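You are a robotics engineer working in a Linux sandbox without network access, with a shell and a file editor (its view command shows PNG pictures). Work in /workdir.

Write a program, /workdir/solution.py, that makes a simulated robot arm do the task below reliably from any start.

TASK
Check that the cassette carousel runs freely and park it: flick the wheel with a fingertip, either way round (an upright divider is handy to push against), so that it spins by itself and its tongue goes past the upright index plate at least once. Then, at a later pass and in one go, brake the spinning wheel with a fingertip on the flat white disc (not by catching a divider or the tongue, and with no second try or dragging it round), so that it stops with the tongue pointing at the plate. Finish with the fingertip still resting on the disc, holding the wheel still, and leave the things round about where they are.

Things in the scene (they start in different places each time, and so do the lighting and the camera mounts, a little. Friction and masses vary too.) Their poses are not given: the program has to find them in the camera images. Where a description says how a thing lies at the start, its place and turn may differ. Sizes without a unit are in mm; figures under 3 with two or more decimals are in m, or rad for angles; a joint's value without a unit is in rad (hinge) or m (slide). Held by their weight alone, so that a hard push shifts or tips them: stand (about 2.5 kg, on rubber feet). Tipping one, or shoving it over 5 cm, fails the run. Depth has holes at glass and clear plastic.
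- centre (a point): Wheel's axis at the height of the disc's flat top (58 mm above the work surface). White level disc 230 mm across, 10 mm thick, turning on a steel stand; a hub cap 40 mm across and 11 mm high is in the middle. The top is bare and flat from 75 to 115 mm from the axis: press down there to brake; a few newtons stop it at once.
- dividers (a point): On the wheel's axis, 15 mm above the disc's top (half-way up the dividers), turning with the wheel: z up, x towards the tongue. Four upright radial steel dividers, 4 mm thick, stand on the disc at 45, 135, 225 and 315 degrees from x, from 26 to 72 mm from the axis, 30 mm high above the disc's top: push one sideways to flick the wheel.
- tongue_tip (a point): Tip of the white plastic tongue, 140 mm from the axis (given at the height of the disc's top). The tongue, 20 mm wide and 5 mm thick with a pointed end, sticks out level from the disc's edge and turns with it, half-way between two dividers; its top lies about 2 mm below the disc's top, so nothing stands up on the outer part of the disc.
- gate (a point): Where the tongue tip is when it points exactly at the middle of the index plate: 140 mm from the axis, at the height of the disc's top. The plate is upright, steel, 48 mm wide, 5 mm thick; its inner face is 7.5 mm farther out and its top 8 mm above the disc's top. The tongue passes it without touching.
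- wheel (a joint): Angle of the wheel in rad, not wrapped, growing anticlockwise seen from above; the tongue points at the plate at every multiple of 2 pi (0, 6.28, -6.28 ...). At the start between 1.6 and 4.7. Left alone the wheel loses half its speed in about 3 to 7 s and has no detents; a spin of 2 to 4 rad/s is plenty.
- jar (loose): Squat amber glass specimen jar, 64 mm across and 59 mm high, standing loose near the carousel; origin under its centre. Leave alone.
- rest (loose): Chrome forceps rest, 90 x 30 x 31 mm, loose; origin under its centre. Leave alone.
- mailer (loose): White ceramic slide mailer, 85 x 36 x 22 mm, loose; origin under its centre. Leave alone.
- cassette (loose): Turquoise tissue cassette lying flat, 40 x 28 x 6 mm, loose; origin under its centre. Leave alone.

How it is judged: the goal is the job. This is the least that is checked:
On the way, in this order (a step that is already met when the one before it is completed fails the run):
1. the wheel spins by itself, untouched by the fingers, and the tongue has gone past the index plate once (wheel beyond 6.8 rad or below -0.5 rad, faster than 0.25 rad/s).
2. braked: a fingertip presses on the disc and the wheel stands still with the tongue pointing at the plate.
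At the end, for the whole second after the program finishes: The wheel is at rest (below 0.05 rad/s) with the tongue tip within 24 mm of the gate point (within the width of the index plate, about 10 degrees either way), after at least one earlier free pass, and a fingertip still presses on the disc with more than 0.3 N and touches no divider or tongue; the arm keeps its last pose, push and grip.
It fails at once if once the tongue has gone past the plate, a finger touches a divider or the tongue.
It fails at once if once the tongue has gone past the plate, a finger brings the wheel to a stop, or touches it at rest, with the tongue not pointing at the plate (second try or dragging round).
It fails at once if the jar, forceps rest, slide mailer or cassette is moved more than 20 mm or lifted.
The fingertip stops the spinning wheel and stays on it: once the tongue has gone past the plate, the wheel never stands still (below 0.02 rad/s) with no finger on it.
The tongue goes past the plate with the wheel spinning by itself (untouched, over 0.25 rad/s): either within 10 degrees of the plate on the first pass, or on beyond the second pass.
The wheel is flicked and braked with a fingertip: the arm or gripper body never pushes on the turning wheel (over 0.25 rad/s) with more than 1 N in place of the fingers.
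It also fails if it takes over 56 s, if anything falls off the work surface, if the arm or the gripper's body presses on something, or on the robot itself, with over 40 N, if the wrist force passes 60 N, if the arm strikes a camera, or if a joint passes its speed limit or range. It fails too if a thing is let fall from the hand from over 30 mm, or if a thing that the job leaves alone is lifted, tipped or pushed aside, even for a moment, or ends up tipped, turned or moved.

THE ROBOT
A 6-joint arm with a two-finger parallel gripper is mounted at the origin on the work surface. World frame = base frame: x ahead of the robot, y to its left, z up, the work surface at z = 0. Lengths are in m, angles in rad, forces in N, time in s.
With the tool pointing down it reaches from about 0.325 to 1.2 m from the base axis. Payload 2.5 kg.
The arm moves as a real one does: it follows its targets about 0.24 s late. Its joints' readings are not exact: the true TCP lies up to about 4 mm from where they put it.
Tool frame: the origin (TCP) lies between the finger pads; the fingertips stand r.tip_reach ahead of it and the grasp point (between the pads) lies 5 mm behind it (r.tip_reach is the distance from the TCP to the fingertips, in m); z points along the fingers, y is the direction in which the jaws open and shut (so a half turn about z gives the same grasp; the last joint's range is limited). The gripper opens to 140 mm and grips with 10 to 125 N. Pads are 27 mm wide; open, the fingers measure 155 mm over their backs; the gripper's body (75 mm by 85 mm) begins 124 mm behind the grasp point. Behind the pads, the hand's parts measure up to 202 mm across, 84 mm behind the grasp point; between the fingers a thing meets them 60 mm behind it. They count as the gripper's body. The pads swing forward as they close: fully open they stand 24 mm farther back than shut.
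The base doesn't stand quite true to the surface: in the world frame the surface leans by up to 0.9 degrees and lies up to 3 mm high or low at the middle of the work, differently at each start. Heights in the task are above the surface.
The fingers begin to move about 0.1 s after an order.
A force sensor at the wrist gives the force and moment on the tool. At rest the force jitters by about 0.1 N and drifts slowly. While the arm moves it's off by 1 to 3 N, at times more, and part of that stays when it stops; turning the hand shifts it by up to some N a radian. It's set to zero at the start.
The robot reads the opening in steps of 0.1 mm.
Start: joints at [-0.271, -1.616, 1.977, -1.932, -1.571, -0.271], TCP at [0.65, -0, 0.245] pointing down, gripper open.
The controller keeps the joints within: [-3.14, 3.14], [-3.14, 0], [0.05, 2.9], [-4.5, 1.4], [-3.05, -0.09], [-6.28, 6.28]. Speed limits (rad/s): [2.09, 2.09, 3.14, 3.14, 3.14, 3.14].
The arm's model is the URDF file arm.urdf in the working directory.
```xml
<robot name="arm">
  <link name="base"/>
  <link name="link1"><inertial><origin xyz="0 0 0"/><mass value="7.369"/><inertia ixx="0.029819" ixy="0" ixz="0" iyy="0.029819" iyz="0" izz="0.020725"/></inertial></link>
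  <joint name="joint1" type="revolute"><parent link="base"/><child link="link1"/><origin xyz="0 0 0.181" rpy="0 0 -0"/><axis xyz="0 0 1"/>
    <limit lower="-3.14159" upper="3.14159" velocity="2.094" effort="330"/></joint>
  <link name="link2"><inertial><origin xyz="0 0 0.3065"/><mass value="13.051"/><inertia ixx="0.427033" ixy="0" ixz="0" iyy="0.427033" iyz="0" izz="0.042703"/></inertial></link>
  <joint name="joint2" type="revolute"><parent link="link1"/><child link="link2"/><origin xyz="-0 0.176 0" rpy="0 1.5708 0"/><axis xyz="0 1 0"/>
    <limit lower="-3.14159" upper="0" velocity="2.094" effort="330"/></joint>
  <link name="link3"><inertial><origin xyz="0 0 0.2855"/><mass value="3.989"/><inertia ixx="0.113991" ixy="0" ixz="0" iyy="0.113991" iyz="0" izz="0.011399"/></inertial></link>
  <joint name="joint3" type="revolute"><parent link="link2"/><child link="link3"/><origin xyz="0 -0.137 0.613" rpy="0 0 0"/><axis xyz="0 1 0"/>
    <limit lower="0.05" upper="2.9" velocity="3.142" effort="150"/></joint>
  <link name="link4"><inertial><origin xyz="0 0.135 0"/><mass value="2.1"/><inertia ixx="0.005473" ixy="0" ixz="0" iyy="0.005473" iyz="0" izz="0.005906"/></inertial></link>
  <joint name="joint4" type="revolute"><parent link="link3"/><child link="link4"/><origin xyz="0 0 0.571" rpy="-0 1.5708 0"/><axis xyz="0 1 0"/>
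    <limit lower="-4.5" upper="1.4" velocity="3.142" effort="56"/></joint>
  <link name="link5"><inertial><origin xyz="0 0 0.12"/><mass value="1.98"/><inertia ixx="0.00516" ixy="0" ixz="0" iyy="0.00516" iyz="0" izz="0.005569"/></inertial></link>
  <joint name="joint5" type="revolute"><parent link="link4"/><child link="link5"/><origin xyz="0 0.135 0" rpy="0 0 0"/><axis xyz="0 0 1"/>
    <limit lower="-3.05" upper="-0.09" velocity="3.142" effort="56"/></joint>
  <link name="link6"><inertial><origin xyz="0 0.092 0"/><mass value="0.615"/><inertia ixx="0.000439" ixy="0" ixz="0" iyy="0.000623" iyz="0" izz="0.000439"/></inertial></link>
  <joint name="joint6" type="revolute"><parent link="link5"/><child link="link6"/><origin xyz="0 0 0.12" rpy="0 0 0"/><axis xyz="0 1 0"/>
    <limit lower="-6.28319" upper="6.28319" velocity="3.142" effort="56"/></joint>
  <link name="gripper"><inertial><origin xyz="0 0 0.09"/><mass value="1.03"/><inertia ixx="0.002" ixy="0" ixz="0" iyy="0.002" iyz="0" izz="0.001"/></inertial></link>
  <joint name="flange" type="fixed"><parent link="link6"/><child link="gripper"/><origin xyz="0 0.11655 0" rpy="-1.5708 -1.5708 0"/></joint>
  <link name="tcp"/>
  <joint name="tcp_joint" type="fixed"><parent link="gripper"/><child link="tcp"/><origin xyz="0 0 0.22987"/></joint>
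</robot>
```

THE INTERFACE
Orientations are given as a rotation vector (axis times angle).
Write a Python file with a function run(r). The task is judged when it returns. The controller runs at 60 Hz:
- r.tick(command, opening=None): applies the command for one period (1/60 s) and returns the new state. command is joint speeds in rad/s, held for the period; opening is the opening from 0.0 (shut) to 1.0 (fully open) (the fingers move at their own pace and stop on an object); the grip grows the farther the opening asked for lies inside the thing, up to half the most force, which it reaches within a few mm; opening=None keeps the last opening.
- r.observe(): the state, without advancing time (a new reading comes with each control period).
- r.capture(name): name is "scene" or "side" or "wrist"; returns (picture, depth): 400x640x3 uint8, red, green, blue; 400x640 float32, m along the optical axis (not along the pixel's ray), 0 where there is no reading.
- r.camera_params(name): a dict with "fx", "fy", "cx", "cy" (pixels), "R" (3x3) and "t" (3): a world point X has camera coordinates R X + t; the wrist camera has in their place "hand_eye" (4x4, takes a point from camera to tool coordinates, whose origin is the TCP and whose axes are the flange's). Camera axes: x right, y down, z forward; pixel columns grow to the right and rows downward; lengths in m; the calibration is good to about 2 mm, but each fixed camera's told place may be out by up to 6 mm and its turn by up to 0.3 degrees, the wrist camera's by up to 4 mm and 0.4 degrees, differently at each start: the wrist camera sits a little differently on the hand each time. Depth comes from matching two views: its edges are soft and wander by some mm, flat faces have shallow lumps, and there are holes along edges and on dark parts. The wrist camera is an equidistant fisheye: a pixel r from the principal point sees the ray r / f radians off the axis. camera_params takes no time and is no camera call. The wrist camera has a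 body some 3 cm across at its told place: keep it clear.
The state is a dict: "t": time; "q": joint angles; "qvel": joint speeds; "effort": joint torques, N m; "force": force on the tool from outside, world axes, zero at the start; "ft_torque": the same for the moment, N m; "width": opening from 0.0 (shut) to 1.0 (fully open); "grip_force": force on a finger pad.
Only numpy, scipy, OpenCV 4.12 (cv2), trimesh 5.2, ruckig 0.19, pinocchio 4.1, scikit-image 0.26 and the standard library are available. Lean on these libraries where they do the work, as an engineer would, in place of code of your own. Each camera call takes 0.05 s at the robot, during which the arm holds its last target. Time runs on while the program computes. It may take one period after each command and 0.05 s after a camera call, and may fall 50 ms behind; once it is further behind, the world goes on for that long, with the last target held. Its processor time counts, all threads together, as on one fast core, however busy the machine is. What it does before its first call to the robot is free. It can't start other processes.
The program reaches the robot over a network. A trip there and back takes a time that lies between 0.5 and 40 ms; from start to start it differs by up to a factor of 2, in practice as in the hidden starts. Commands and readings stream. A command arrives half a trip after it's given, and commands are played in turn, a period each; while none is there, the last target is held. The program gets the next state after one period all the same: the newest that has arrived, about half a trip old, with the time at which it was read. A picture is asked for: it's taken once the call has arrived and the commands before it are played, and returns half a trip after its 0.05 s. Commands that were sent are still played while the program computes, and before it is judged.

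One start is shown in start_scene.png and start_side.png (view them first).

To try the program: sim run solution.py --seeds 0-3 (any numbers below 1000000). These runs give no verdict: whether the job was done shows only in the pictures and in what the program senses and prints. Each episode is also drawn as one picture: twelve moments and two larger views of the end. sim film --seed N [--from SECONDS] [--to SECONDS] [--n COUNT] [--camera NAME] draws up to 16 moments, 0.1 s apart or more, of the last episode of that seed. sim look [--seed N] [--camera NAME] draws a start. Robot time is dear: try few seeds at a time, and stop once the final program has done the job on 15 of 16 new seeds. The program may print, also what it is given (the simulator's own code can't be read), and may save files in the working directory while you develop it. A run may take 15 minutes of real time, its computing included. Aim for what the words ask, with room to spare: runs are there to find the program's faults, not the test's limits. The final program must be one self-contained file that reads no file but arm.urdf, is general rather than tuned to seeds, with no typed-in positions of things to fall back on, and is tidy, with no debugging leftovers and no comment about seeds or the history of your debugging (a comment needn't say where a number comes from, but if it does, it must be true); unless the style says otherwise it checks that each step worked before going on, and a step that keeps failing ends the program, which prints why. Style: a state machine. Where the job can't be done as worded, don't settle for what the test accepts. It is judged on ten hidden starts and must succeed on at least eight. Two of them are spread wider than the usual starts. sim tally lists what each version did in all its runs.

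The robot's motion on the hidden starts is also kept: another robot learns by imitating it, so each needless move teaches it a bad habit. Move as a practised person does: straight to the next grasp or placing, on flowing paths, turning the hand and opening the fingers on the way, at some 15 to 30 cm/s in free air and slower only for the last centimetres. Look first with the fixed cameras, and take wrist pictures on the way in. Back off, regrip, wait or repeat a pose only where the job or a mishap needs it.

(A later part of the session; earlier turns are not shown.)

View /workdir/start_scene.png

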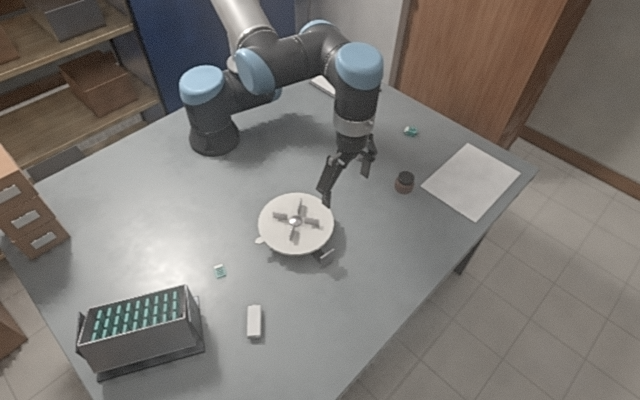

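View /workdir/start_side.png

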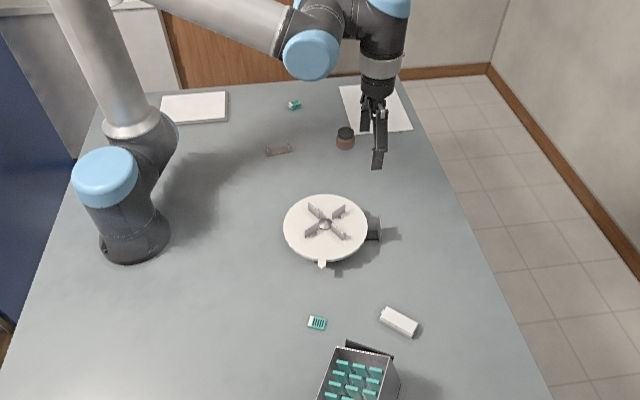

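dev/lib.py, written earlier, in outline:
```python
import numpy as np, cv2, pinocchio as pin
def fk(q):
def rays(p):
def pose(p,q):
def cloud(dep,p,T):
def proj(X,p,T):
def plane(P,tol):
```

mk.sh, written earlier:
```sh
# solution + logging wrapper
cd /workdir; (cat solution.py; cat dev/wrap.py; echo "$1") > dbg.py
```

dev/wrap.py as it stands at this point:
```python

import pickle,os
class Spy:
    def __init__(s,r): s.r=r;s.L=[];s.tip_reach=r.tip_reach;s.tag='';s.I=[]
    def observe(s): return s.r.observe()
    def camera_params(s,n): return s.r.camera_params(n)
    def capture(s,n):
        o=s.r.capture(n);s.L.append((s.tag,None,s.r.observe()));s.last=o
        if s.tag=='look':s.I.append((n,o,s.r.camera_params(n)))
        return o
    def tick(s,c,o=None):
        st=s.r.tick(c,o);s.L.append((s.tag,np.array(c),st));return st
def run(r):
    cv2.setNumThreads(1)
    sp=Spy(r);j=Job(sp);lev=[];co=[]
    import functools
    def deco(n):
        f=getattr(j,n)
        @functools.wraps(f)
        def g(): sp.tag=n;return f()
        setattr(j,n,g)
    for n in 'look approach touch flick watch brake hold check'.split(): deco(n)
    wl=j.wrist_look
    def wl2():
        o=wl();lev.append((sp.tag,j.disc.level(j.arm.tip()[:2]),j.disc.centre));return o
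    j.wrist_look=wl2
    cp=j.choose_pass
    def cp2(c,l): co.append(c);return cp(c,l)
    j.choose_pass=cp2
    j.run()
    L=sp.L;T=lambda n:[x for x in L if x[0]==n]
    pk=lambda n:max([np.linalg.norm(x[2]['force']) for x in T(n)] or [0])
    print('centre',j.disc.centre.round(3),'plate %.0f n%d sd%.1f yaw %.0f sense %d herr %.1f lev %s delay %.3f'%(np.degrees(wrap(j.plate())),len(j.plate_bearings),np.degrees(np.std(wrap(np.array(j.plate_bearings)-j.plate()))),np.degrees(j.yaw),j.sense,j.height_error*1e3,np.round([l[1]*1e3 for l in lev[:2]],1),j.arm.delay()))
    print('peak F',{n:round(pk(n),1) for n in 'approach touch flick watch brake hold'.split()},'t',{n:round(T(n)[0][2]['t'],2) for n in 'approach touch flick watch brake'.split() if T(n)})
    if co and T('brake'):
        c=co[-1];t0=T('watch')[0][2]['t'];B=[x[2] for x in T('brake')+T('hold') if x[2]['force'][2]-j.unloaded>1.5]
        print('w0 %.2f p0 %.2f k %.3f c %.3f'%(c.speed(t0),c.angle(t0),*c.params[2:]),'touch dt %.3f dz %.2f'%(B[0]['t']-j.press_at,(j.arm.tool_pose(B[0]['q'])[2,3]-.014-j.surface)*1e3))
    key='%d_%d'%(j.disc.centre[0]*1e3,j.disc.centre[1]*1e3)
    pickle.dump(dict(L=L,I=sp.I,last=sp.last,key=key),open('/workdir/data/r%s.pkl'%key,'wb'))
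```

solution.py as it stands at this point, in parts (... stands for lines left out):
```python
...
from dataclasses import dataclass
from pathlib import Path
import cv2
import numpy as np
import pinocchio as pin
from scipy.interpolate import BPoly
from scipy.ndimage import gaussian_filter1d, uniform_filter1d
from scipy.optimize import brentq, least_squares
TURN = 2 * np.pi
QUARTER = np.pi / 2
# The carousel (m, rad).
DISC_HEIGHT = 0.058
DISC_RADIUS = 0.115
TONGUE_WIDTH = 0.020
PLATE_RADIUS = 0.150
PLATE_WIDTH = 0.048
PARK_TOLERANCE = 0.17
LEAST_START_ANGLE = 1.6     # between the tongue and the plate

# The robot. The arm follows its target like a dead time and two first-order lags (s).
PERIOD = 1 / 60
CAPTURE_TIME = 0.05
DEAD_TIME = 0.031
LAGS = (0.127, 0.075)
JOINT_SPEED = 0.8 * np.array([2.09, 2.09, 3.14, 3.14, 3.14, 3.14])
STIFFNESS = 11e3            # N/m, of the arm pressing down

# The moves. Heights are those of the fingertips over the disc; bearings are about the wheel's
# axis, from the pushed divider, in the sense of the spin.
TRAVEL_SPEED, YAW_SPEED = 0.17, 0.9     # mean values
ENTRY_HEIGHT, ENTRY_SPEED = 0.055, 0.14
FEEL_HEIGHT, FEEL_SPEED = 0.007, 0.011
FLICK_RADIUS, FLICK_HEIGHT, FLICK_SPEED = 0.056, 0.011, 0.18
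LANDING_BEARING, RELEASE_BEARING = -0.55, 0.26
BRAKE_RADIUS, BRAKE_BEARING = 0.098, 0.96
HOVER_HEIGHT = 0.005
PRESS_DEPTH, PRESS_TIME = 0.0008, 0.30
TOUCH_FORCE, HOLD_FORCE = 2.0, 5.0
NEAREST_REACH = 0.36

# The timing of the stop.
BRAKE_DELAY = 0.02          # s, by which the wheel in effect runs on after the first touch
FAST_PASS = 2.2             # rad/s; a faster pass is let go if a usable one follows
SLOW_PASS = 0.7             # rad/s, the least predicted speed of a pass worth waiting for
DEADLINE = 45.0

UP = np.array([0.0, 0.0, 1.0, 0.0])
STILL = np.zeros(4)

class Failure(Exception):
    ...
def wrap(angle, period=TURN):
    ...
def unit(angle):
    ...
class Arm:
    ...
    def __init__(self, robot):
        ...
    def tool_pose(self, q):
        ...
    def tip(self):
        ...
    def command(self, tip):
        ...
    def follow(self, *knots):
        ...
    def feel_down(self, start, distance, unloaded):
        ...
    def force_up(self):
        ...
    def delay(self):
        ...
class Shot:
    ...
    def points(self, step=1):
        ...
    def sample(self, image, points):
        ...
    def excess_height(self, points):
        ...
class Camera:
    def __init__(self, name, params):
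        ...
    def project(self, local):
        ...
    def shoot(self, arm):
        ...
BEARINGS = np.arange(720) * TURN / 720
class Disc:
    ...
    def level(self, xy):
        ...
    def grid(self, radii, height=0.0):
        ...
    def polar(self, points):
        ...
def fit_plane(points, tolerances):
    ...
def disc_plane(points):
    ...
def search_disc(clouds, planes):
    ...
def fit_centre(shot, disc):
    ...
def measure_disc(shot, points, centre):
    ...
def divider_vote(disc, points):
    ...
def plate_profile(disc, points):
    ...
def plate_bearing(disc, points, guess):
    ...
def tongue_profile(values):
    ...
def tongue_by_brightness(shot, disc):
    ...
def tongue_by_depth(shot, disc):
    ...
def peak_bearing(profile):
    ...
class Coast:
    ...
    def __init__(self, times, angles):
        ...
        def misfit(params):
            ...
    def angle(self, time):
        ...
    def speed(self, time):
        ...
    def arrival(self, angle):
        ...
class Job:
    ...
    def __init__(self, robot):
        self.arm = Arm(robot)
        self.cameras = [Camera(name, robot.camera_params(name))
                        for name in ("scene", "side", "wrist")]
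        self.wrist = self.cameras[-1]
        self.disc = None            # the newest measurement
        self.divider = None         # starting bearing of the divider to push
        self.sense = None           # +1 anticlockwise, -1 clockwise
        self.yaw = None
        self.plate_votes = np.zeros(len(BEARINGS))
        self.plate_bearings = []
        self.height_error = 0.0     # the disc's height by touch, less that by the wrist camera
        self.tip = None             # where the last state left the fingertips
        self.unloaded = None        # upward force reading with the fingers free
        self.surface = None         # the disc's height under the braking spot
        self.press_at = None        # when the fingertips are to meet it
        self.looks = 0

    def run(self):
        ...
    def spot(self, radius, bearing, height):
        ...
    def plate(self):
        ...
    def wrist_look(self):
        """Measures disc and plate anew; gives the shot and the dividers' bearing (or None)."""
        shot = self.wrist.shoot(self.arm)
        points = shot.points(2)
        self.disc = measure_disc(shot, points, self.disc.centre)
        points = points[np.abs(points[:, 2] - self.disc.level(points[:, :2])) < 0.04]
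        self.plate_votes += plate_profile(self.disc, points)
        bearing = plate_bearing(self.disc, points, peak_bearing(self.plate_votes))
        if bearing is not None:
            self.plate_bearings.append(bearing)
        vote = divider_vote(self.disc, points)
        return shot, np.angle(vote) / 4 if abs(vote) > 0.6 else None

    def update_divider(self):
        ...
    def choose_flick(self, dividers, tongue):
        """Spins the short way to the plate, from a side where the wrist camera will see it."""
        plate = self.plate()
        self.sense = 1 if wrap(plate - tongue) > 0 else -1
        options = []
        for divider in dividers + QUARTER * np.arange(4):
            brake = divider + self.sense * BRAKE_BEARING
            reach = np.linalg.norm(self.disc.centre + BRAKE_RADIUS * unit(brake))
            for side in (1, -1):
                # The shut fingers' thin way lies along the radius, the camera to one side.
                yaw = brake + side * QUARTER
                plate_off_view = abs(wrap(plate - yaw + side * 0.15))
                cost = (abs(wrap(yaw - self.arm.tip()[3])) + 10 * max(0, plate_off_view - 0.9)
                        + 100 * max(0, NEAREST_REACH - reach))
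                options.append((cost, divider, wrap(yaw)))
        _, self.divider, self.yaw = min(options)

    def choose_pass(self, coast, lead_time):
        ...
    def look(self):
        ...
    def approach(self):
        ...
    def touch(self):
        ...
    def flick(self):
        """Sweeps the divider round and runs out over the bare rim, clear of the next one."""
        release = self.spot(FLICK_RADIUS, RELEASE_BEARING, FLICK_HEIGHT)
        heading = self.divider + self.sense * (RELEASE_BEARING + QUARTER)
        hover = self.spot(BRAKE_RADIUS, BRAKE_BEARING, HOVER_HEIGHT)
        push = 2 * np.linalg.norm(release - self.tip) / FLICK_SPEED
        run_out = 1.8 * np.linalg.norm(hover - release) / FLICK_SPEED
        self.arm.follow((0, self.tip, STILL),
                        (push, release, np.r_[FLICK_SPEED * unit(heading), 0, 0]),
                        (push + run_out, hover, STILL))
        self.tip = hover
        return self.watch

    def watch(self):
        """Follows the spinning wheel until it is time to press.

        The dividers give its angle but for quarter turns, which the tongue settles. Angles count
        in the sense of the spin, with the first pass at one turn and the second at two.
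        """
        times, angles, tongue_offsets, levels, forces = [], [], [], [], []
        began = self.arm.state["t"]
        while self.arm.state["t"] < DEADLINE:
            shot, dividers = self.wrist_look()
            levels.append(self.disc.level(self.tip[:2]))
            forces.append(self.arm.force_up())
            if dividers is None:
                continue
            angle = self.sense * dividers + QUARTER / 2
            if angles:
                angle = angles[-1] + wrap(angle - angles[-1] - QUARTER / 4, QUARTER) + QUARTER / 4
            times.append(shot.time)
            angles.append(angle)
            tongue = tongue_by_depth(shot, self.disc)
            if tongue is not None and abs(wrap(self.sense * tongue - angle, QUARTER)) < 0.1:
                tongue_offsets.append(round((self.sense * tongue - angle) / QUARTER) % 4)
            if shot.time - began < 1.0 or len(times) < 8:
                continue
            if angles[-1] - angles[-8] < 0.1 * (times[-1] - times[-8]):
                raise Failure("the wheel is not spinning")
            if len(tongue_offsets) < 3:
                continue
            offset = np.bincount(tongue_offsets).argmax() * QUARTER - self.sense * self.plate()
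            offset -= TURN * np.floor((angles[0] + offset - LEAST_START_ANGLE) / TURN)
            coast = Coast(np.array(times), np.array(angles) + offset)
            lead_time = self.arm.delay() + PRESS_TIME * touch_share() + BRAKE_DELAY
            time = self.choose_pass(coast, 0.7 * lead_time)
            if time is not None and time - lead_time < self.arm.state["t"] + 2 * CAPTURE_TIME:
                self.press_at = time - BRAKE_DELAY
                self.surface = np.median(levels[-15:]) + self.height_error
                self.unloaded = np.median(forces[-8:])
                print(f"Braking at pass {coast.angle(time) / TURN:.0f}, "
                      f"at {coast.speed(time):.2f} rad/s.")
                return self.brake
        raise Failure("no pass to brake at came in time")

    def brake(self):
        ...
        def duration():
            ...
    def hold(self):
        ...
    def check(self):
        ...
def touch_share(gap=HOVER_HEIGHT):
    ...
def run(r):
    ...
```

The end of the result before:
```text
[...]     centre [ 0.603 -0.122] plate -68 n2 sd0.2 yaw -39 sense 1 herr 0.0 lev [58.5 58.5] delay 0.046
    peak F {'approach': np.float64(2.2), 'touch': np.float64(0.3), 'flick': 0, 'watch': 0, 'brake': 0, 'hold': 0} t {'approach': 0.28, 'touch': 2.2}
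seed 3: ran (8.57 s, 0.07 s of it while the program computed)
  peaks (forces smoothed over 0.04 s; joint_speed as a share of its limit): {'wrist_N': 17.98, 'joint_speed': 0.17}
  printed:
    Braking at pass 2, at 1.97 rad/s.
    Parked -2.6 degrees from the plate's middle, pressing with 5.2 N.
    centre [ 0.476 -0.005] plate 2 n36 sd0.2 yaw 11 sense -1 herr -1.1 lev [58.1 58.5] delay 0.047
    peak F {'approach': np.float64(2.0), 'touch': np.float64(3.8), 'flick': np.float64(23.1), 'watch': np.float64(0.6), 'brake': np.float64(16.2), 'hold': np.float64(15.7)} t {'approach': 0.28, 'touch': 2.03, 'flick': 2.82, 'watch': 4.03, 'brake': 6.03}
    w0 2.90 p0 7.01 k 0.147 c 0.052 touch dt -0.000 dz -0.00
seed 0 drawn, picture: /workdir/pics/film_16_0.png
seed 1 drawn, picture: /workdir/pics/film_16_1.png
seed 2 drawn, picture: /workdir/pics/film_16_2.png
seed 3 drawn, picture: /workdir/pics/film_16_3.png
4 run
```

```bash
cd /workdir; cat > dev/a4.py <<'E'
import pickle,glob,sys;sys.path.insert(0,'dev')
from lib import *
np.set_printoptions(precision=2,suppress=True,linewidth=160)
for k in sys.argv[1:]:
    L=pickle.load(open(glob.glob(f'data/r{k}*')[0],'rb'))['L'];pp=None;n={}
    for i,(tag,c,s) in enumerate(L):
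        p=fk(s['q'])[:3,3];v=0 if pp is None else np.linalg.norm(p-pp[0])/max(s['t']-pp[1],1e-6);pp=(p,s['t']);n[tag]=n.get(tag,0)+1
        if (tag=='flick' and (n[tag]<40 or n[tag]%4==0)) or (tag=='touch' and 'flick' in [x[0] for x in L[i:i+4]]) or (tag=='brake' and n[tag]>14) or (tag=='hold' and n[tag]%5==1) or (tag=='approach' and n[tag]%6==0):
            print(tag,'%.3f'%s['t'],p*1e3,'v %.3f'%v,s['force'],'cmd',None if c is None else abs(c).max().round(2))
E
python dev/a4.py 62 47
```

View /workdir/pics/film_16_0.png

```text
approach 0.375 [649.92  -0.14 245.15] v 0.005 [0.24 0.39 0.57] cmd 0.28
approach 0.475 [647.81  -1.81 243.64] v 0.053 [ 1.05  0.38 -0.23] cmd 0.41
approach 0.575 [641.32  -6.78 238.68] v 0.124 [ 0.33  1.33 -0.35] cmd 0.48
approach 0.675 [630.39 -15.26 229.79] v 0.192 [-0.33  0.87  0.8 ] cmd 0.48
approach 0.775 [616.19 -26.22 217.22] v 0.235 [-0.73  0.39  0.95] cmd 0.42
approach 0.875 [600.81 -37.91 201.89] v 0.250 [-0.26 -0.08 -0.16] cmd 0.35
approach 0.975 [586.65 -48.46 185.12] v 0.234 [-1.25 -0.56 -0.28] cmd 0.33
approach 1.075 [575.79 -56.31 168.26] v 0.200 [-0.99  0.14  0.08] cmd 0.3
approach 1.175 [569.47 -60.7  152.33] v 0.162 [-0.62 -1.03 -0.23] cmd 0.29
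approach 1.275 [567.38 -62.01 137.68] v 0.143 [-0.64 -0.3   0.06] cmd 0.35
approach 1.425 [567.09 -61.94 118.2 ] v 0.108 [-0.03  0.14 -1.02] cmd 0.22
approach 1.525 [567.2  -61.76 108.27] v 0.096 [-0.51  0.22  0.22] cmd 0.13
approach 1.625 [567.51 -61.5   99.3 ] v 0.082 [0.04 0.32 0.36] cmd 0.05
approach 1.725 [567.96 -61.12  92.2 ] v 0.063 [ 0.08  0.45 -0.63] cmd 0.0
approach 1.825 [568.36 -60.75  87.42] v 0.037 [ 0.13  0.05 -0.14] cmd 0.01
approach 1.925 [568.61 -60.57  84.94] v 0.018 [ 0.56  0.24 -0.34] cmd 0.02
touch 2.825 [568.72 -60.56  76.14] v 0.011 [-0.05  0.07 -0.03] cmd 0.03
touch 2.842 [568.72 -60.56  75.96] v 0.011 [ 0.12 -0.05 -0.02] cmd 0.03
touch 2.858 [568.72 -60.55  75.76] v 0.012 [-0.83  0.46  3.47] cmd 0.03
flick 2.875 [568.74 -60.59  75.63] v 0.008 [-6.5   0.47 14.1 ] cmd 0.9
flick 2.892 [568.79 -60.66  75.58] v 0.006 [-10.85  -0.11  20.89] cmd 0.2
flick 2.908 [568.82 -60.75  75.53] v 0.006 [-13.84   0.75  26.18] cmd 0.22
flick 2.925 [568.83 -60.86  75.53] v 0.007 [-14.03   1.29  27.28] cmd 0.23
flick 2.942 [568.81 -60.99  75.61] v 0.009 [-10.07   1.56  19.21] cmd 0.24
flick 2.958 [568.72 -61.05  75.72] v 0.009 [-3.5   1.85  7.74] cmd 0.25
flick 2.975 [568.63 -61.16  75.88] v 0.012 [ 0.61  0.81 -0.23] cmd 0.25
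flick 2.992 [568.47 -61.39  76.08] v 0.021 [ 0.05  0.59 -0.79] cmd 0.25
flick 3.008 [568.26 -61.77  76.36] v 0.031 [-0.15  0.62 -0.34] cmd 0.25
flick 3.025 [568.03 -62.31  76.74] v 0.042 [ 0.1   0.7  -0.15] cmd 0.24
flick 3.042 [567.82 -63.01  77.21] v 0.052 [-0.09  1.11 -0.18] cmd 0.22
flick 3.058 [567.6  -63.85  77.73] v 0.061 [ 0.16  0.96 -0.19] cmd 0.21
flick 3.075 [567.4  -64.85  78.3 ] v 0.070 [ 0.03  1.34 -0.17] cmd 0.21
flick 3.092 [567.24 -65.98  78.9 ] v 0.077 [-0.15  1.77 -0.08] cmd 0.23
flick 3.108 [567.15 -67.26  79.53] v 0.086 [ 0.11  1.63 -0.18] cmd 0.26
flick 3.125 [567.12 -68.68  80.17] v 0.093 [-0.37  1.05 -0.44] cmd 0.28
flick 3.142 [567.17 -70.2   80.81] v 0.099 [-0.56  0.72 -0.  ] cmd 0.31
flick 3.158 [567.34 -71.83  81.45] v 0.106 [-1.02  0.72 -0.6 ] cmd 0.34
flick 3.175 [567.62 -73.58  82.07] v 0.112 [-1.06  0.59 -0.46] cmd 0.36
flick 3.192 [568.05 -75.4   82.67] v 0.117 [-0.94  0.16  0.19] cmd 0.38
flick 3.208 [568.63 -77.29  83.23] v 0.124 [-1.25  0.17 -0.06] cmd 0.4
flick 3.225 [569.36 -79.24  83.75] v 0.129 [-2.17  1.1  -1.36] cmd 0.4
flick 3.242 [570.11 -80.98  84.08] v 0.115 [-1.03 10.48 -4.85] cmd 0.4
flick 3.258 [570.96 -82.8   84.29] v 0.122 [-2.03  3.31 -2.22] cmd 0.38
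flick 3.275 [572.21 -84.92  84.6 ] v 0.148 [-1.32  0.81 -0.3 ] cmd 0.36
flick 3.292 [573.71 -87.12  85.02] v 0.161 [-1.31  0.94 -0.57] cmd 0.32
flick 3.308 [575.41 -89.3   85.38] v 0.168 [-0.67  0.27 -0.51] cmd 0.27
flick 3.325 [577.24 -91.46  85.67] v 0.170 [-0.34 -0.31 -0.09] cmd 0.23
flick 3.342 [579.22 -93.61  85.92] v 0.176 [-0.73 -0.36 -0.12] cmd 0.18
flick 3.358 [581.27 -95.74  86.09] v 0.178 [-0.8  -0.51 -0.15] cmd 0.18
flick 3.375 [583.42 -97.86  86.23] v 0.181 [-0.83 -0.38 -0.18] cmd 0.2
flick 3.392 [585.59 -99.95  86.33] v 0.181 [-0.55 -0.1   0.4 ] cmd 0.18
flick 3.408 [ 587.77 -102.05   86.4 ] v 0.182 [-0.73 -0.2   0.23] cmd 0.17
flick 3.425 [ 589.92 -104.15   86.45] v 0.180 [-0.23  0.06  0.37] cmd 0.16
flick 3.442 [ 592.05 -106.26   86.49] v 0.180 [0.09 0.22 0.56] cmd 0.16
flick 3.458 [ 594.14 -108.39   86.51] v 0.180 [0.21 0.51 0.44] cmd 0.16
flick 3.475 [ 596.15 -110.52   86.49] v 0.175 [ 0.36  0.39 -0.19] cmd 0.16
flick 3.492 [ 598.08 -112.65   86.43] v 0.172 [ 0.4   0.75 -0.25] cmd 0.16
flick 3.508 [ 599.96 -114.81   86.37] v 0.172 [ 0.84  0.5  -0.56] cmd 0.16
flick 3.525 [ 601.73 -116.97   86.26] v 0.168 [ 0.98  0.24 -0.55] cmd 0.15
flick 3.592 [ 607.91 -125.68   85.55] v 0.155 [0.27 0.44 0.  ] cmd 0.13
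flick 3.658 [ 612.47 -134.16   84.48] v 0.139 [ 0.18 -0.38 -0.41] cmd 0.08
flick 3.725 [ 615.47 -141.93   83.27] v 0.118 [-0.3  -0.41  0.05] cmd 0.03
flick 3.792 [ 617.13 -148.43   81.91] v 0.092 [ 0.4  -0.79  0.02] cmd 0.02
flick 3.858 [ 617.84 -153.29   80.81] v 0.065 [ 0.19 -0.6  -0.09] cmd 0.05
flick 3.925 [ 618.01 -156.28   80.06] v 0.036 [-0.21 -0.29 -0.41] cmd 0.04
flick 3.992 [ 617.98 -157.57   79.72] v 0.012 [-0.06  0.23 -0.05] cmd 0.02
brake 6.208 [ 618.06 -157.87   77.74] v 0.030 [-0.21 -0.09  0.3 ] cmd 0.08
brake 6.225 [ 618.05 -157.87   77.21] v 0.032 [-0.27 -0.32  0.01] cmd 0.1
brake 6.242 [ 618.04 -157.86   76.66] v 0.033 [-0.38  0.3  -0.09] cmd 0.12
brake 6.258 [ 618.   -157.85   76.12] v 0.033 [-0.31 -0.09 -0.16] cmd 0.12
brake 6.275 [ 617.96 -157.83   75.61] v 0.031 [-0.26  0.08 -0.21] cmd 0.11
brake 6.292 [ 617.94 -157.81   75.18] v 0.026 [-0.39 -0.33 -0.27] cmd 0.08
brake 6.308 [ 618.06 -157.81   74.88] v 0.019 [5.57 1.36 9.14] cmd 0.03
brake 6.325 [ 618.29 -157.91   74.86] v 0.015 [ 0.53  2.09 12.65] cmd 0.06
brake 6.342 [ 618.41 -157.95   74.85] v 0.008 [ 0.75  2.87 12.05] cmd 0.13
hold 6.358 [ 618.51 -157.96   74.88] v 0.006 [ 0.05  3.24 11.15] cmd 0.0
hold 6.442 [ 618.5  -157.94   74.92] v 0.001 [-0.4   2.66  8.83] cmd 0.0
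hold 6.525 [ 618.5  -157.95   74.94] v 0.001 [-0.38  2.47  8.41] cmd 0.0
hold 6.608 [ 618.49 -157.94   74.95] v 0.001 [-0.09  2.51  7.95] cmd 0.0
hold 6.692 [ 618.45 -157.94   74.96] v 0.000 [-0.22  2.21  7.83] cmd 0.0
hold 6.775 [ 618.43 -157.93   74.98] v 0.001 [-0.16  1.88  7.36] cmd 0.0
hold 6.858 [ 618.4  -157.93   74.97] v 0.001 [-0.44  1.9   6.8 ] cmd 0.0
hold 6.942 [ 618.37 -157.91   74.99] v 0.001 [-0.16  1.88  6.37] cmd 0.0
hold 7.025 [ 618.35 -157.91   74.99] v 0.001 [0.04 1.78 5.95] cmd 0.0
approach 0.367 [649.87  -0.06 245.13] v 0.007 [0.44 0.14 0.14] cmd 0.36
approach 0.467 [646.83  -0.05 243.48] v 0.061 [ 1.08 -0.65  0.22] cmd 0.54
approach 0.567 [637.63   0.02 238.16] v 0.139 [1.03 0.34 0.76] cmd 0.62
approach 0.667 [621.99   0.11 228.65] v 0.211 [1.16 0.49 0.52] cmd 0.62
approach 0.767 [601.7    0.28 215.25] v 0.261 [ 0.05 -0.21 -0.35] cmd 0.53
approach 0.867 [579.79   0.52 198.99] v 0.275 [ 0.78  0.9  -0.35] cmd 0.38
approach 0.967 [559.71   0.86 181.29] v 0.257 [-1.02  0.37 -0.48] cmd 0.34
approach 1.067 [544.41   1.24 163.62] v 0.214 [-0.89  0.36 -0.78] cmd 0.32
approach 1.167 [535.59   1.52 147.2 ] v 0.168 [-0.84  0.71 -0.6 ] cmd 0.32
approach 1.267 [532.77   1.63 132.4 ] v 0.141 [-0.43  0.29  0.19] cmd 0.36
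approach 1.417 [532.49   1.73 112.89] v 0.109 [ 0.28  0.06 -0.29] cmd 0.23
approach 1.517 [532.48   1.92 102.97] v 0.096 [-0.45 -0.47 -0.63] cmd 0.14
approach 1.617 [532.38   2.34  94.02] v 0.083 [-0.16 -0.09  0.09] cmd 0.06
approach 1.717 [532.26   2.95  86.92] v 0.061 [ 0.31 -0.26  0.22] cmd 0.0
approach 1.817 [532.18   3.49  82.29] v 0.037 [ 0.02 -0.17 -0.53] cmd 0.02
approach 1.917 [532.16   3.78  79.89] v 0.016 [-0.04 -0.16 -0.4 ] cmd 0.03
touch 2.767 [532.2    3.82  71.7 ] v 0.011 [-0.3  -0.28 -0.22] cmd 0.03
touch 2.783 [532.2    3.81  71.52] v 0.011 [-0.15 -0.18 -0.14] cmd 0.03
touch 2.800 [532.21   3.81  71.34] v 0.011 [-0.77 -0.28  3.69] cmd 0.03
flick 2.817 [532.26   3.79  71.21] v 0.009 [-4.05 -0.31 10.5 ] cmd 0.94
flick 2.833 [532.33   3.72  71.13] v 0.008 [-7.05 -0.96 15.12] cmd 0.13
flick 2.850 [532.39   3.64  71.06] v 0.007 [-9.13 -1.22 19.48] cmd 0.15
flick 2.867 [532.46   3.53  71.04] v 0.008 [-9.66 -1.24 20.91] cmd 0.18
flick 2.883 [532.5    3.41  71.1 ] v 0.009 [-9.82 -1.44 17.15] cmd 0.2
flick 2.900 [532.47   3.32  71.2 ] v 0.008 [-8.51 -0.74 11.92] cmd 0.22
flick 2.917 [532.46   3.2   71.34] v 0.011 [-5.81  0.19  4.99] cmd 0.24
flick 2.933 [532.52   3.01  71.53] v 0.017 [-0.49  0.89 -0.82] cmd 0.26
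flick 2.950 [532.69   2.7   71.81] v 0.027 [-0.64  0.8  -0.97] cmd 0.28
flick 2.967 [532.94   2.23  72.2 ] v 0.040 [-0.07  0.78 -1.07] cmd 0.3
flick 2.983 [533.23   1.61  72.66] v 0.049 [-0.3   0.71 -0.63] cmd 0.31
flick 3.000 [533.57   0.84  73.19] v 0.060 [-0.56  0.75 -0.64] cmd 0.33
flick 3.017 [533.91  -0.09  73.75] v 0.068 [-0.25  0.45 -0.72] cmd 0.35
flick 3.033 [534.27  -1.17  74.36] v 0.078 [-0.17  0.64 -0.57] cmd 0.36
flick 3.050 [534.61  -2.39  74.97] v 0.084 [-0.12  0.61 -0.3 ] cmd 0.37
flick 3.067 [534.92  -3.75  75.61] v 0.092 [-0.2   0.4   0.18] cmd 0.39
flick 3.083 [535.16  -5.24  76.25] v 0.099 [-0.54  0.84 -0.64] cmd 0.4
flick 3.100 [535.34  -6.87  76.89] v 0.105 [-0.4   0.42 -0.29] cmd 0.41
flick 3.117 [535.42  -8.62  77.51] v 0.111 [ 0.08  1.05 -0.22] cmd 0.42
flick 3.133 [535.38 -10.46  78.1 ] v 0.117 [ 0.28  0.75 -0.16] cmd 0.42
flick 3.150 [535.22 -12.42  78.68] v 0.122 [ 0.49  0.85 -0.05] cmd 0.43
flick 3.167 [534.92 -14.47  79.22] v 0.129 [ 0.75  0.75 -0.18] cmd 0.43
flick 3.183 [534.46 -16.6   79.71] v 0.134 [ 1.48  0.4  -3.01] cmd 0.43
flick 3.200 [533.8  -18.55  80.09] v 0.125 [ 2.07 10.66 -6.85] cmd 0.42
flick 3.217 [532.8  -20.67  80.33] v 0.141 [ 0.24 -0.69 -0.42] cmd 0.42
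flick 3.233 [531.82 -23.09  80.69] v 0.159 [ 0.82 -0.27 -0.05] cmd 0.4
flick 3.250 [530.71 -25.53  81.03] v 0.162 [ 1.31 -0.14 -0.31] cmd 0.39
flick 3.267 [529.42 -27.97  81.3 ] v 0.166 [1.22 0.11 0.12] cmd 0.36
flick 3.283 [527.91 -30.39  81.46] v 0.172 [ 1.46 -0.09  0.05] cmd 0.34
flick 3.300 [526.3  -32.81  81.61] v 0.174 [ 1.04 -0.18 -0.1 ] cmd 0.3
flick 3.317 [524.6  -35.23  81.73] v 0.178 [ 1.17 -0.57  0.38] cmd 0.35
flick 3.333 [522.81 -37.65  81.81] v 0.181 [ 0.91 -0.12 -0.06] cmd 0.34
flick 3.350 [520.96 -40.03  81.85] v 0.181 [ 0.12  0.35 -0.49] cmd 0.33
flick 3.367 [519.1  -42.41  81.89] v 0.181 [-0.55 -0.44 -0.63] cmd 0.32
flick 3.383 [517.25 -44.79  81.88] v 0.182 [-0.74 -0.45 -0.12] cmd 0.3
flick 3.400 [515.45 -47.18  81.89] v 0.179 [-0.58 -0.23 -0.32] cmd 0.29
flick 3.417 [513.7  -49.57  81.87] v 0.178 [-0.53  0.34  0.09] cmd 0.27
flick 3.433 [512.03 -51.96  81.83] v 0.176 [-1.19  0.16  0.4 ] cmd 0.26
flick 3.450 [510.43 -54.35  81.78] v 0.172 [-1.08  0.16 -0.09] cmd 0.24
flick 3.467 [508.92 -56.74  81.68] v 0.169 [-0.82  0.14 -0.16] cmd 0.22
flick 3.533 [503.82 -66.21  81.11] v 0.158 [-0.88  0.32 -0.08] cmd 0.15
flick 3.600 [500.15 -75.19  80.05] v 0.140 [-1.07 -0.13  0.14] cmd 0.09
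flick 3.667 [497.94 -83.32  78.79] v 0.120 [-0.47 -0.44  0.16] cmd 0.05
flick 3.733 [496.89 -90.17  77.53] v 0.096 [-0.1  -0.66  0.28] cmd 0.04
flick 3.800 [496.61 -95.33  76.43] v 0.069 [ 0.1  -0.27 -0.33] cmd 0.06
flick 3.867 [496.66 -98.61  75.63] v 0.040 [-0.43 -0.31 -0.25] cmd 0.05
flick 3.933 [ 496.77 -100.13   75.23] v 0.014 [ 0.17 -0.17 -0.04] cmd 0.01
brake 6.267 [ 496.83 -100.51   71.87] v 0.034 [-0.15  0.33 -0.19] cmd 0.17
brake 6.283 [ 496.8 -100.5   71.3] v 0.034 [ 0.11  0.11 -0.3 ] cmd 0.17
brake 6.300 [ 496.76 -100.48   70.78] v 0.031 [-0.13 -0.2  -0.25] cmd 0.14
brake 6.317 [ 496.71 -100.46   70.32] v 0.027 [-3.42  0.29  4.77] cmd 0.09
brake 6.333 [ 496.65 -100.52   70.  ] v 0.020 [ 1.63  1.95 15.87] cmd 0.0
brake 6.350 [ 496.92 -100.61   69.99] v 0.017 [-0.75  5.21 15.17] cmd 0.13
brake 6.367 [ 497.11 -100.6    70.  ] v 0.011 [-1.86  5.35 15.15] cmd 0.11
hold 6.383 [ 497.2  -100.57   70.01] v 0.006 [-1.73  5.58 14.58] cmd 0.0
hold 6.467 [ 497.27 -100.51   70.09] v 0.001 [-1.99  4.98 12.36] cmd 0.0
hold 6.550 [ 497.25 -100.5    70.1 ] v 0.000 [-1.93  4.58 11.58] cmd 0.0
hold 6.633 [ 497.22 -100.49   70.12] v 0.001 [-1.55  4.65 11.01] cmd 0.0
hold 6.717 [ 497.18 -100.48   70.15] v 0.001 [-1.8   4.04  9.83] cmd 0.0
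hold 6.800 [ 497.13 -100.48   70.18] v 0.001 [-1.54  3.19  8.92] cmd 0.0
hold 6.883 [ 497.08 -100.47   70.21] v 0.001 [-1.3   3.04  7.78] cmd 0.0
hold 6.967 [ 497.03 -100.47   70.23] v 0.001 [-1.02  2.75  6.99] cmd 0.0
hold 7.050 [ 497.   -100.47   70.25] v 0.001 [-1.    2.56  6.26] cmd 0.0
```

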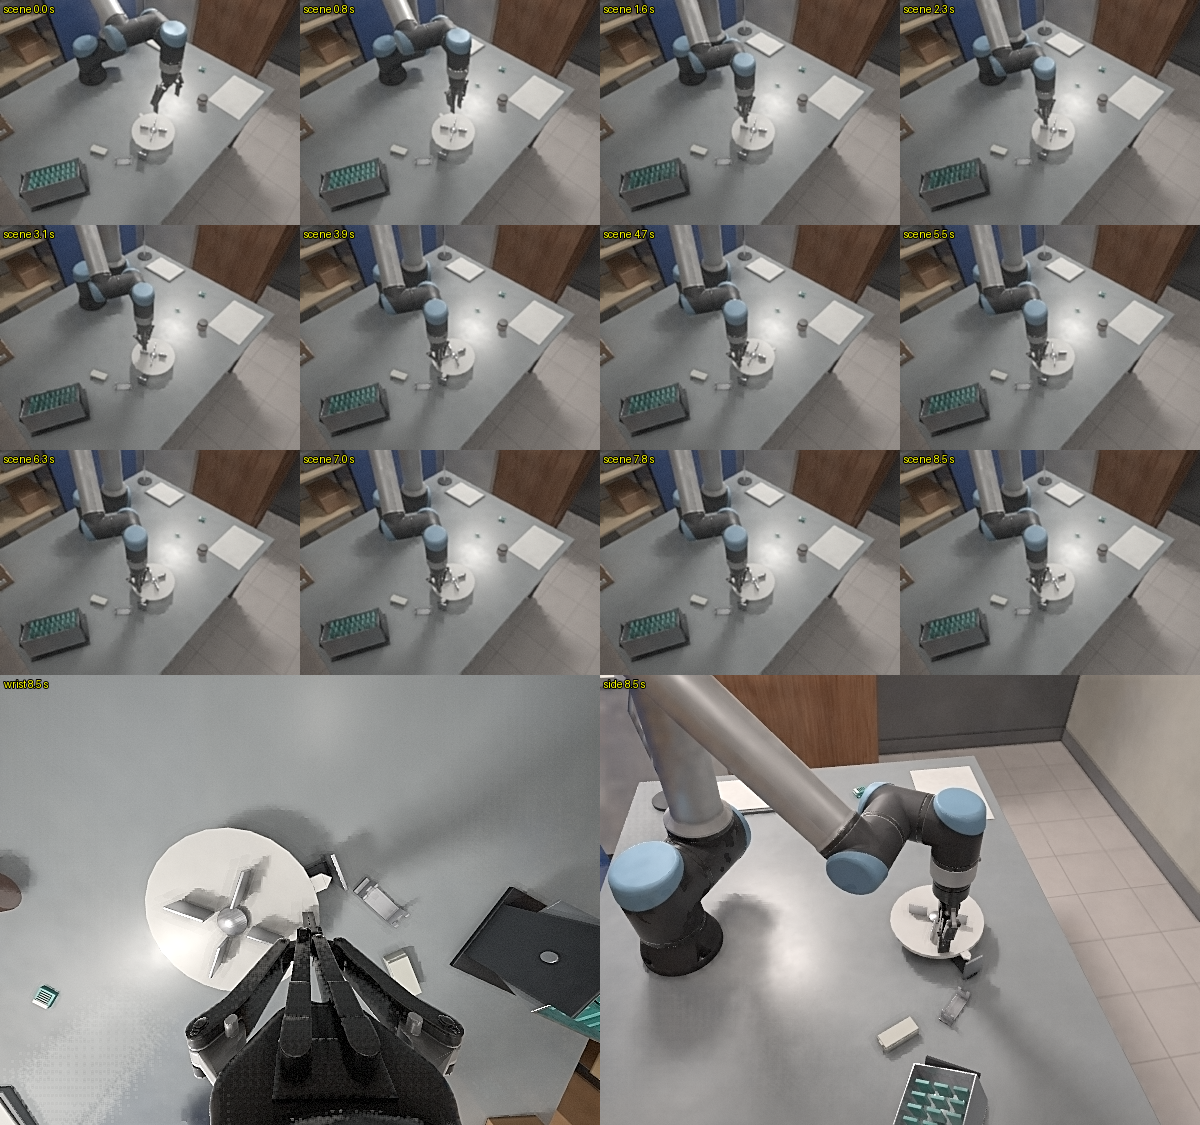

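```bash
cd /workdir; python - <<'E'
s=open('solution.py').read()
def R(a,b):
    global s
    assert s.count(a)==1,a
    s=s.replace(a,b)
R("FEEL_HEIGHT, FEEL_SPEED = 0.007, 0.011","FEEL_HEIGHT, FEEL_SPEED = 0.006, 0.007")
R("0.056, 0.011, 0.18","0.056, 0.011, 0.17")
R("TOUCH_FORCE, HOLD_FORCE = 2.0, 5.0","TOUCH_FORCE, HOLD_FORCE = 1.5, 5.0")
R("PRESS_DEPTH, PRESS_TIME = 0.0008","PRESS_DEPTH, PRESS_TIME = 0.0007")
R("BRAKE_DELAY = 0.02 ","BRAKE_DELAY = 0.005")
R("FAST_PASS = 2.2","FAST_PASS = 2.5")
R("LEAST_START_ANGLE = 1.6     # between the tongue and the plate\n","")
R("""        points = points[np.abs(points[:, 2] - self.disc.level(points[:, :2])) < 0.04]
""","""        points = points[np.abs(points[:, 2] - self.disc.level(points[:, :2])) < 0.04]
        points = points[np.linalg.norm(points[:, :2] - self.arm.tip()[:2], axis=1) > FINGER_ROOM]
""")
R("STIFFNESS = 11e3 ","FINGER_ROOM = 0.024         # points this near the shut fingers' axis are taken for fingers\nSTIFFNESS = 11e3 ")
R("if abs(vote) > 0.6 else None","if abs(vote) > 0.5 else None")
R("abs(wrap(plate - yaw + side * 0.15))","abs(wrap(plate - yaw))")
R("plate_off_view - 0.9","plate_off_view - 0.85")
R("""        self.tip = hover
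""","""        self.tip = hover
        self.released_at = self.arm.state["t"] - run_out
""")
R("        self.unloaded = None ","        self.released_at = None     # when the finger left the divider\n        self.unloaded = None ")
R("""            offset -= TURN * np.floor((angles[0] + offset - LEAST_START_ANGLE) / TURN)
""","""            speed = (angles[7] - angles[0]) / (times[7] - times[0])
            at_start = angles[0] + offset - speed * (times[0] - self.released_at) - PUSH_ANGLE
            offset -= TURN * np.floor(at_start / TURN)
""")
R("BRAKE_RADIUS, BRAKE_BEARING =","PUSH_ANGLE = 0.5            # about how far the wheel turns before the finger leaves it\nBRAKE_RADIUS, BRAKE_BEARING =")
open('solution.py','w').write(s)
E
sed -i 's/round(pk(n),1)/round(float(pk(n)),1)/' dev/wrap.py; rm data/r*; sh dev/mk.sh; sim run dbg.py --seeds 1-2; sim run dbg.py --seeds 4-9
```

```text
seed 1: ran (9.31 s, 0.12 s of it while the program computed)
  peaks (forces smoothed over 0.04 s; joint_speed as a share of its limit): {'wrist_N': 10.79, 'joint_speed': 0.19}
  printed:
    Braking at pass 2, at 2.20 rad/s.
    Parked -0.0 degrees from the plate's middle, pressing with 5.5 N.
    centre [0.579 0.057] plate 25 n39 sd0.2 yaw -16 sense -1 herr -2.5 lev [61.2 61. ] delay 0.042
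    peak F {'approach': 1.3, 'touch': 2.6, 'flick': 21.9, 'watch': 0.6, 'brake': 19.6, 'hold': 7.8} t {'approach': 0.32, 'touch': 2.11, 'flick': 3.42, 'watch': 4.72, 'brake': 6.76}
    w0 2.97 p0 6.51 k 0.109 c 0.046 touch dt -0.003 dz -0.04
seed 2: ran (9.27 s, 0.07 s of it while the program computed)
  peaks (forces smoothed over 0.04 s; joint_speed as a share of its limit): {'wrist_N': 12.57, 'joint_speed': 0.24}
  printed:
    Braking at pass 2, at 2.12 rad/s.
    Parked +0.5 degrees from the plate's middle, pressing with 5.4 N.
    centre [ 0.603 -0.119] plate -68 n38 sd0.2 yaw -39 sense 1 herr -0.7 lev [58.5 58.5] delay 0.047
    peak F {'approach': 2.2, 'touch': 5.3, 'flick': 19.7, 'watch': 0.5, 'brake': 15.6, 'hold': 8.7} t {'approach': 0.28, 'touch': 2.23, 'flick': 3.27, 'watch': 4.57, 'brake': 6.7}
    w0 3.00 p0 6.31 k 0.122 c 0.047 touch dt 0.005 dz -0.11
seed 1 drawn, picture: /workdir/pics/film_18_1.png
seed 2 drawn, picture: /workdir/pics/film_18_2.png
2 run
seed 4: ran (9.09 s, 0.09 s of it while the program computed)
  peaks (forces smoothed over 0.04 s; joint_speed as a share of its limit): {'wrist_N': 11.1, 'joint_speed': 0.13}
  printed:
    Braking at pass 2, at 1.64 rad/s.
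    Parked -0.1 degrees from the plate's middle, pressing with 5.5 N.
    centre [0.598 0.047] plate -39 n49 sd0.3 yaw -9 sense 1 herr 2.3 lev [59.3 59.4] delay 0.041
    peak F {'approach': 1.6, 'touch': 5.2, 'flick': 16.4, 'watch': 0.4, 'brake': 14.9, 'hold': 6.8} t {'approach': 0.28, 'touch': 2.08, 'flick': 2.66, 'watch': 3.96, 'brake': 6.53}
    w0 2.83 p0 6.21 k 0.167 c 0.046 touch dt 0.002 dz -0.11
seed 5: ran (8.55 s, 0.08 s of it while the program computed)
  peaks (forces smoothed over 0.04 s; joint_speed as a share of its limit): {'wrist_N': 19.12, 'joint_speed': 0.22}
  printed:
    Braking at pass 2, at 2.33 rad/s.
    Parked -1.3 degrees from the plate's middle, pressing with 5.5 N.
    centre [0.472 0.043] plate -23 n28 sd0.2 yaw -24 sense -1 herr 2.6 lev [56.2 56.7] delay 0.046
    peak F {'approach': 2.0, 'touch': 6.9, 'flick': 25.2, 'watch': 0.5, 'brake': 12.9, 'hold': 11.8} t {'approach': 0.29, 'touch': 2.64, 'flick': 3.12, 'watch': 4.41, 'brake': 6.0}
    w0 3.06 p0 7.46 k 0.125 c 0.048 touch dt 0.006 dz -0.12
seed 6: ran (9.05 s, 0.12 s of it while the program computed)
  peaks (forces smoothed over 0.04 s; joint_speed as a share of its limit): {'wrist_N': 12.52, 'joint_speed': 0.1}
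  printed:
    Braking at pass 2, at 2.17 rad/s.
    Parked +0.2 degrees from the plate's middle, pressing with 5.7 N.
    centre [0.562 0.001] plate -18 n33 sd0.2 yaw -11 sense 1 herr -4.2 lev [64.3 65.5] delay 0.043
    peak F {'approach': 2.0, 'touch': 6.4, 'flick': 16.9, 'watch': 0.6, 'brake': 19.0, 'hold': 8.2} t {'approach': 0.32, 'touch': 2.12, 'flick': 3.49, 'watch': 4.79, 'brake': 6.48}
    w0 2.93 p0 7.41 k 0.129 c 0.047 touch dt -0.006 dz 0.00
seed 7: ran (9.51 s, 0.09 s of it while the program computed)
  peaks (forces smoothed over 0.04 s; joint_speed as a share of its limit): {'wrist_N': 10.92, 'joint_speed': 0.15}
  printed:
    Braking at pass 2, at 1.63 rad/s.
    Parked -0.9 degrees from the plate's middle, pressing with 5.5 N.
    centre [ 0.517 -0.061] plate -54 n46 sd0.1 yaw -10 sense -1 herr -1.5 lev [61.8 62. ] delay 0.042
    peak F {'approach': 2.0, 'touch': 3.8, 'flick': 15.1, 'watch': 0.6, 'brake': 15.3, 'hold': 11.1} t {'approach': 0.29, 'touch': 2.07, 'flick': 3.2, 'watch': 4.48, 'brake': 6.94}
    w0 2.82 p0 6.47 k 0.173 c 0.049 touch dt 0.012 dz -0.32
seed 8: ran (9.47 s, 0.07 s of it while the program computed)
  peaks (forces smoothed over 0.04 s; joint_speed as a share of its limit): {'wrist_N': 14.79, 'joint_speed': 0.15}
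  printed:
    Braking at pass 2, at 1.77 rad/s.
    Parked -0.3 degrees from the plate's middle, pressing with 5.3 N.
    centre [0.535 0.101] plate 31 n39 sd0.2 yaw 18 sense 1 herr -2.6 lev [61.7 61.6] delay 0.047
    peak F {'approach': 2.1, 'touch': 7.7, 'flick': 18.8, 'watch': 0.5, 'brake': 22.2, 'hold': 11.7} t {'approach': 0.28, 'touch': 2.1, 'flick': 3.42, 'watch': 4.72, 'brake': 6.91}
    w0 2.76 p0 6.96 k 0.152 c 0.052 touch dt 0.004 dz -0.12
seed 9: ran (8.97 s, 0.12 s of it while the program computed)
  peaks (forces smoothed over 0.04 s; joint_speed as a share of its limit): {'wrist_N': 10.52, 'joint_speed': 0.11}
  printed:
    Braking at pass 2, at 2.18 rad/s.
    Parked +0.2 degrees from the plate's middle, pressing with 5.4 N.
    centre [ 0.565 -0.003] plate 31 n38 sd0.2 yaw -11 sense 1 herr -1.7 lev [58.7 60. ] delay 0.043
    peak F {'approach': 1.6, 'touch': 1.9, 'flick': 20.1, 'watch': 0.6, 'brake': 16.8, 'hold': 6.8} t {'approach': 0.33, 'touch': 2.12, 'flick': 3.1, 'watch': 4.4, 'brake': 6.41}
    w0 2.96 p0 6.59 k 0.110 c 0.051 touch dt 0.003 dz -0.17
seed 4 drawn, picture: /workdir/pics/film_24_4.png
seed 5 drawn, picture: /workdir/pics/film_24_5.png
seed 6 drawn, picture: /workdir/pics/film_24_6.png
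seed 7 drawn, picture: /workdir/pics/film_24_7.png
seed 8 drawn, picture: /workdir/pics/film_24_8.png
seed 9 drawn, picture: /workdir/pics/film_24_9.png
6 run
```

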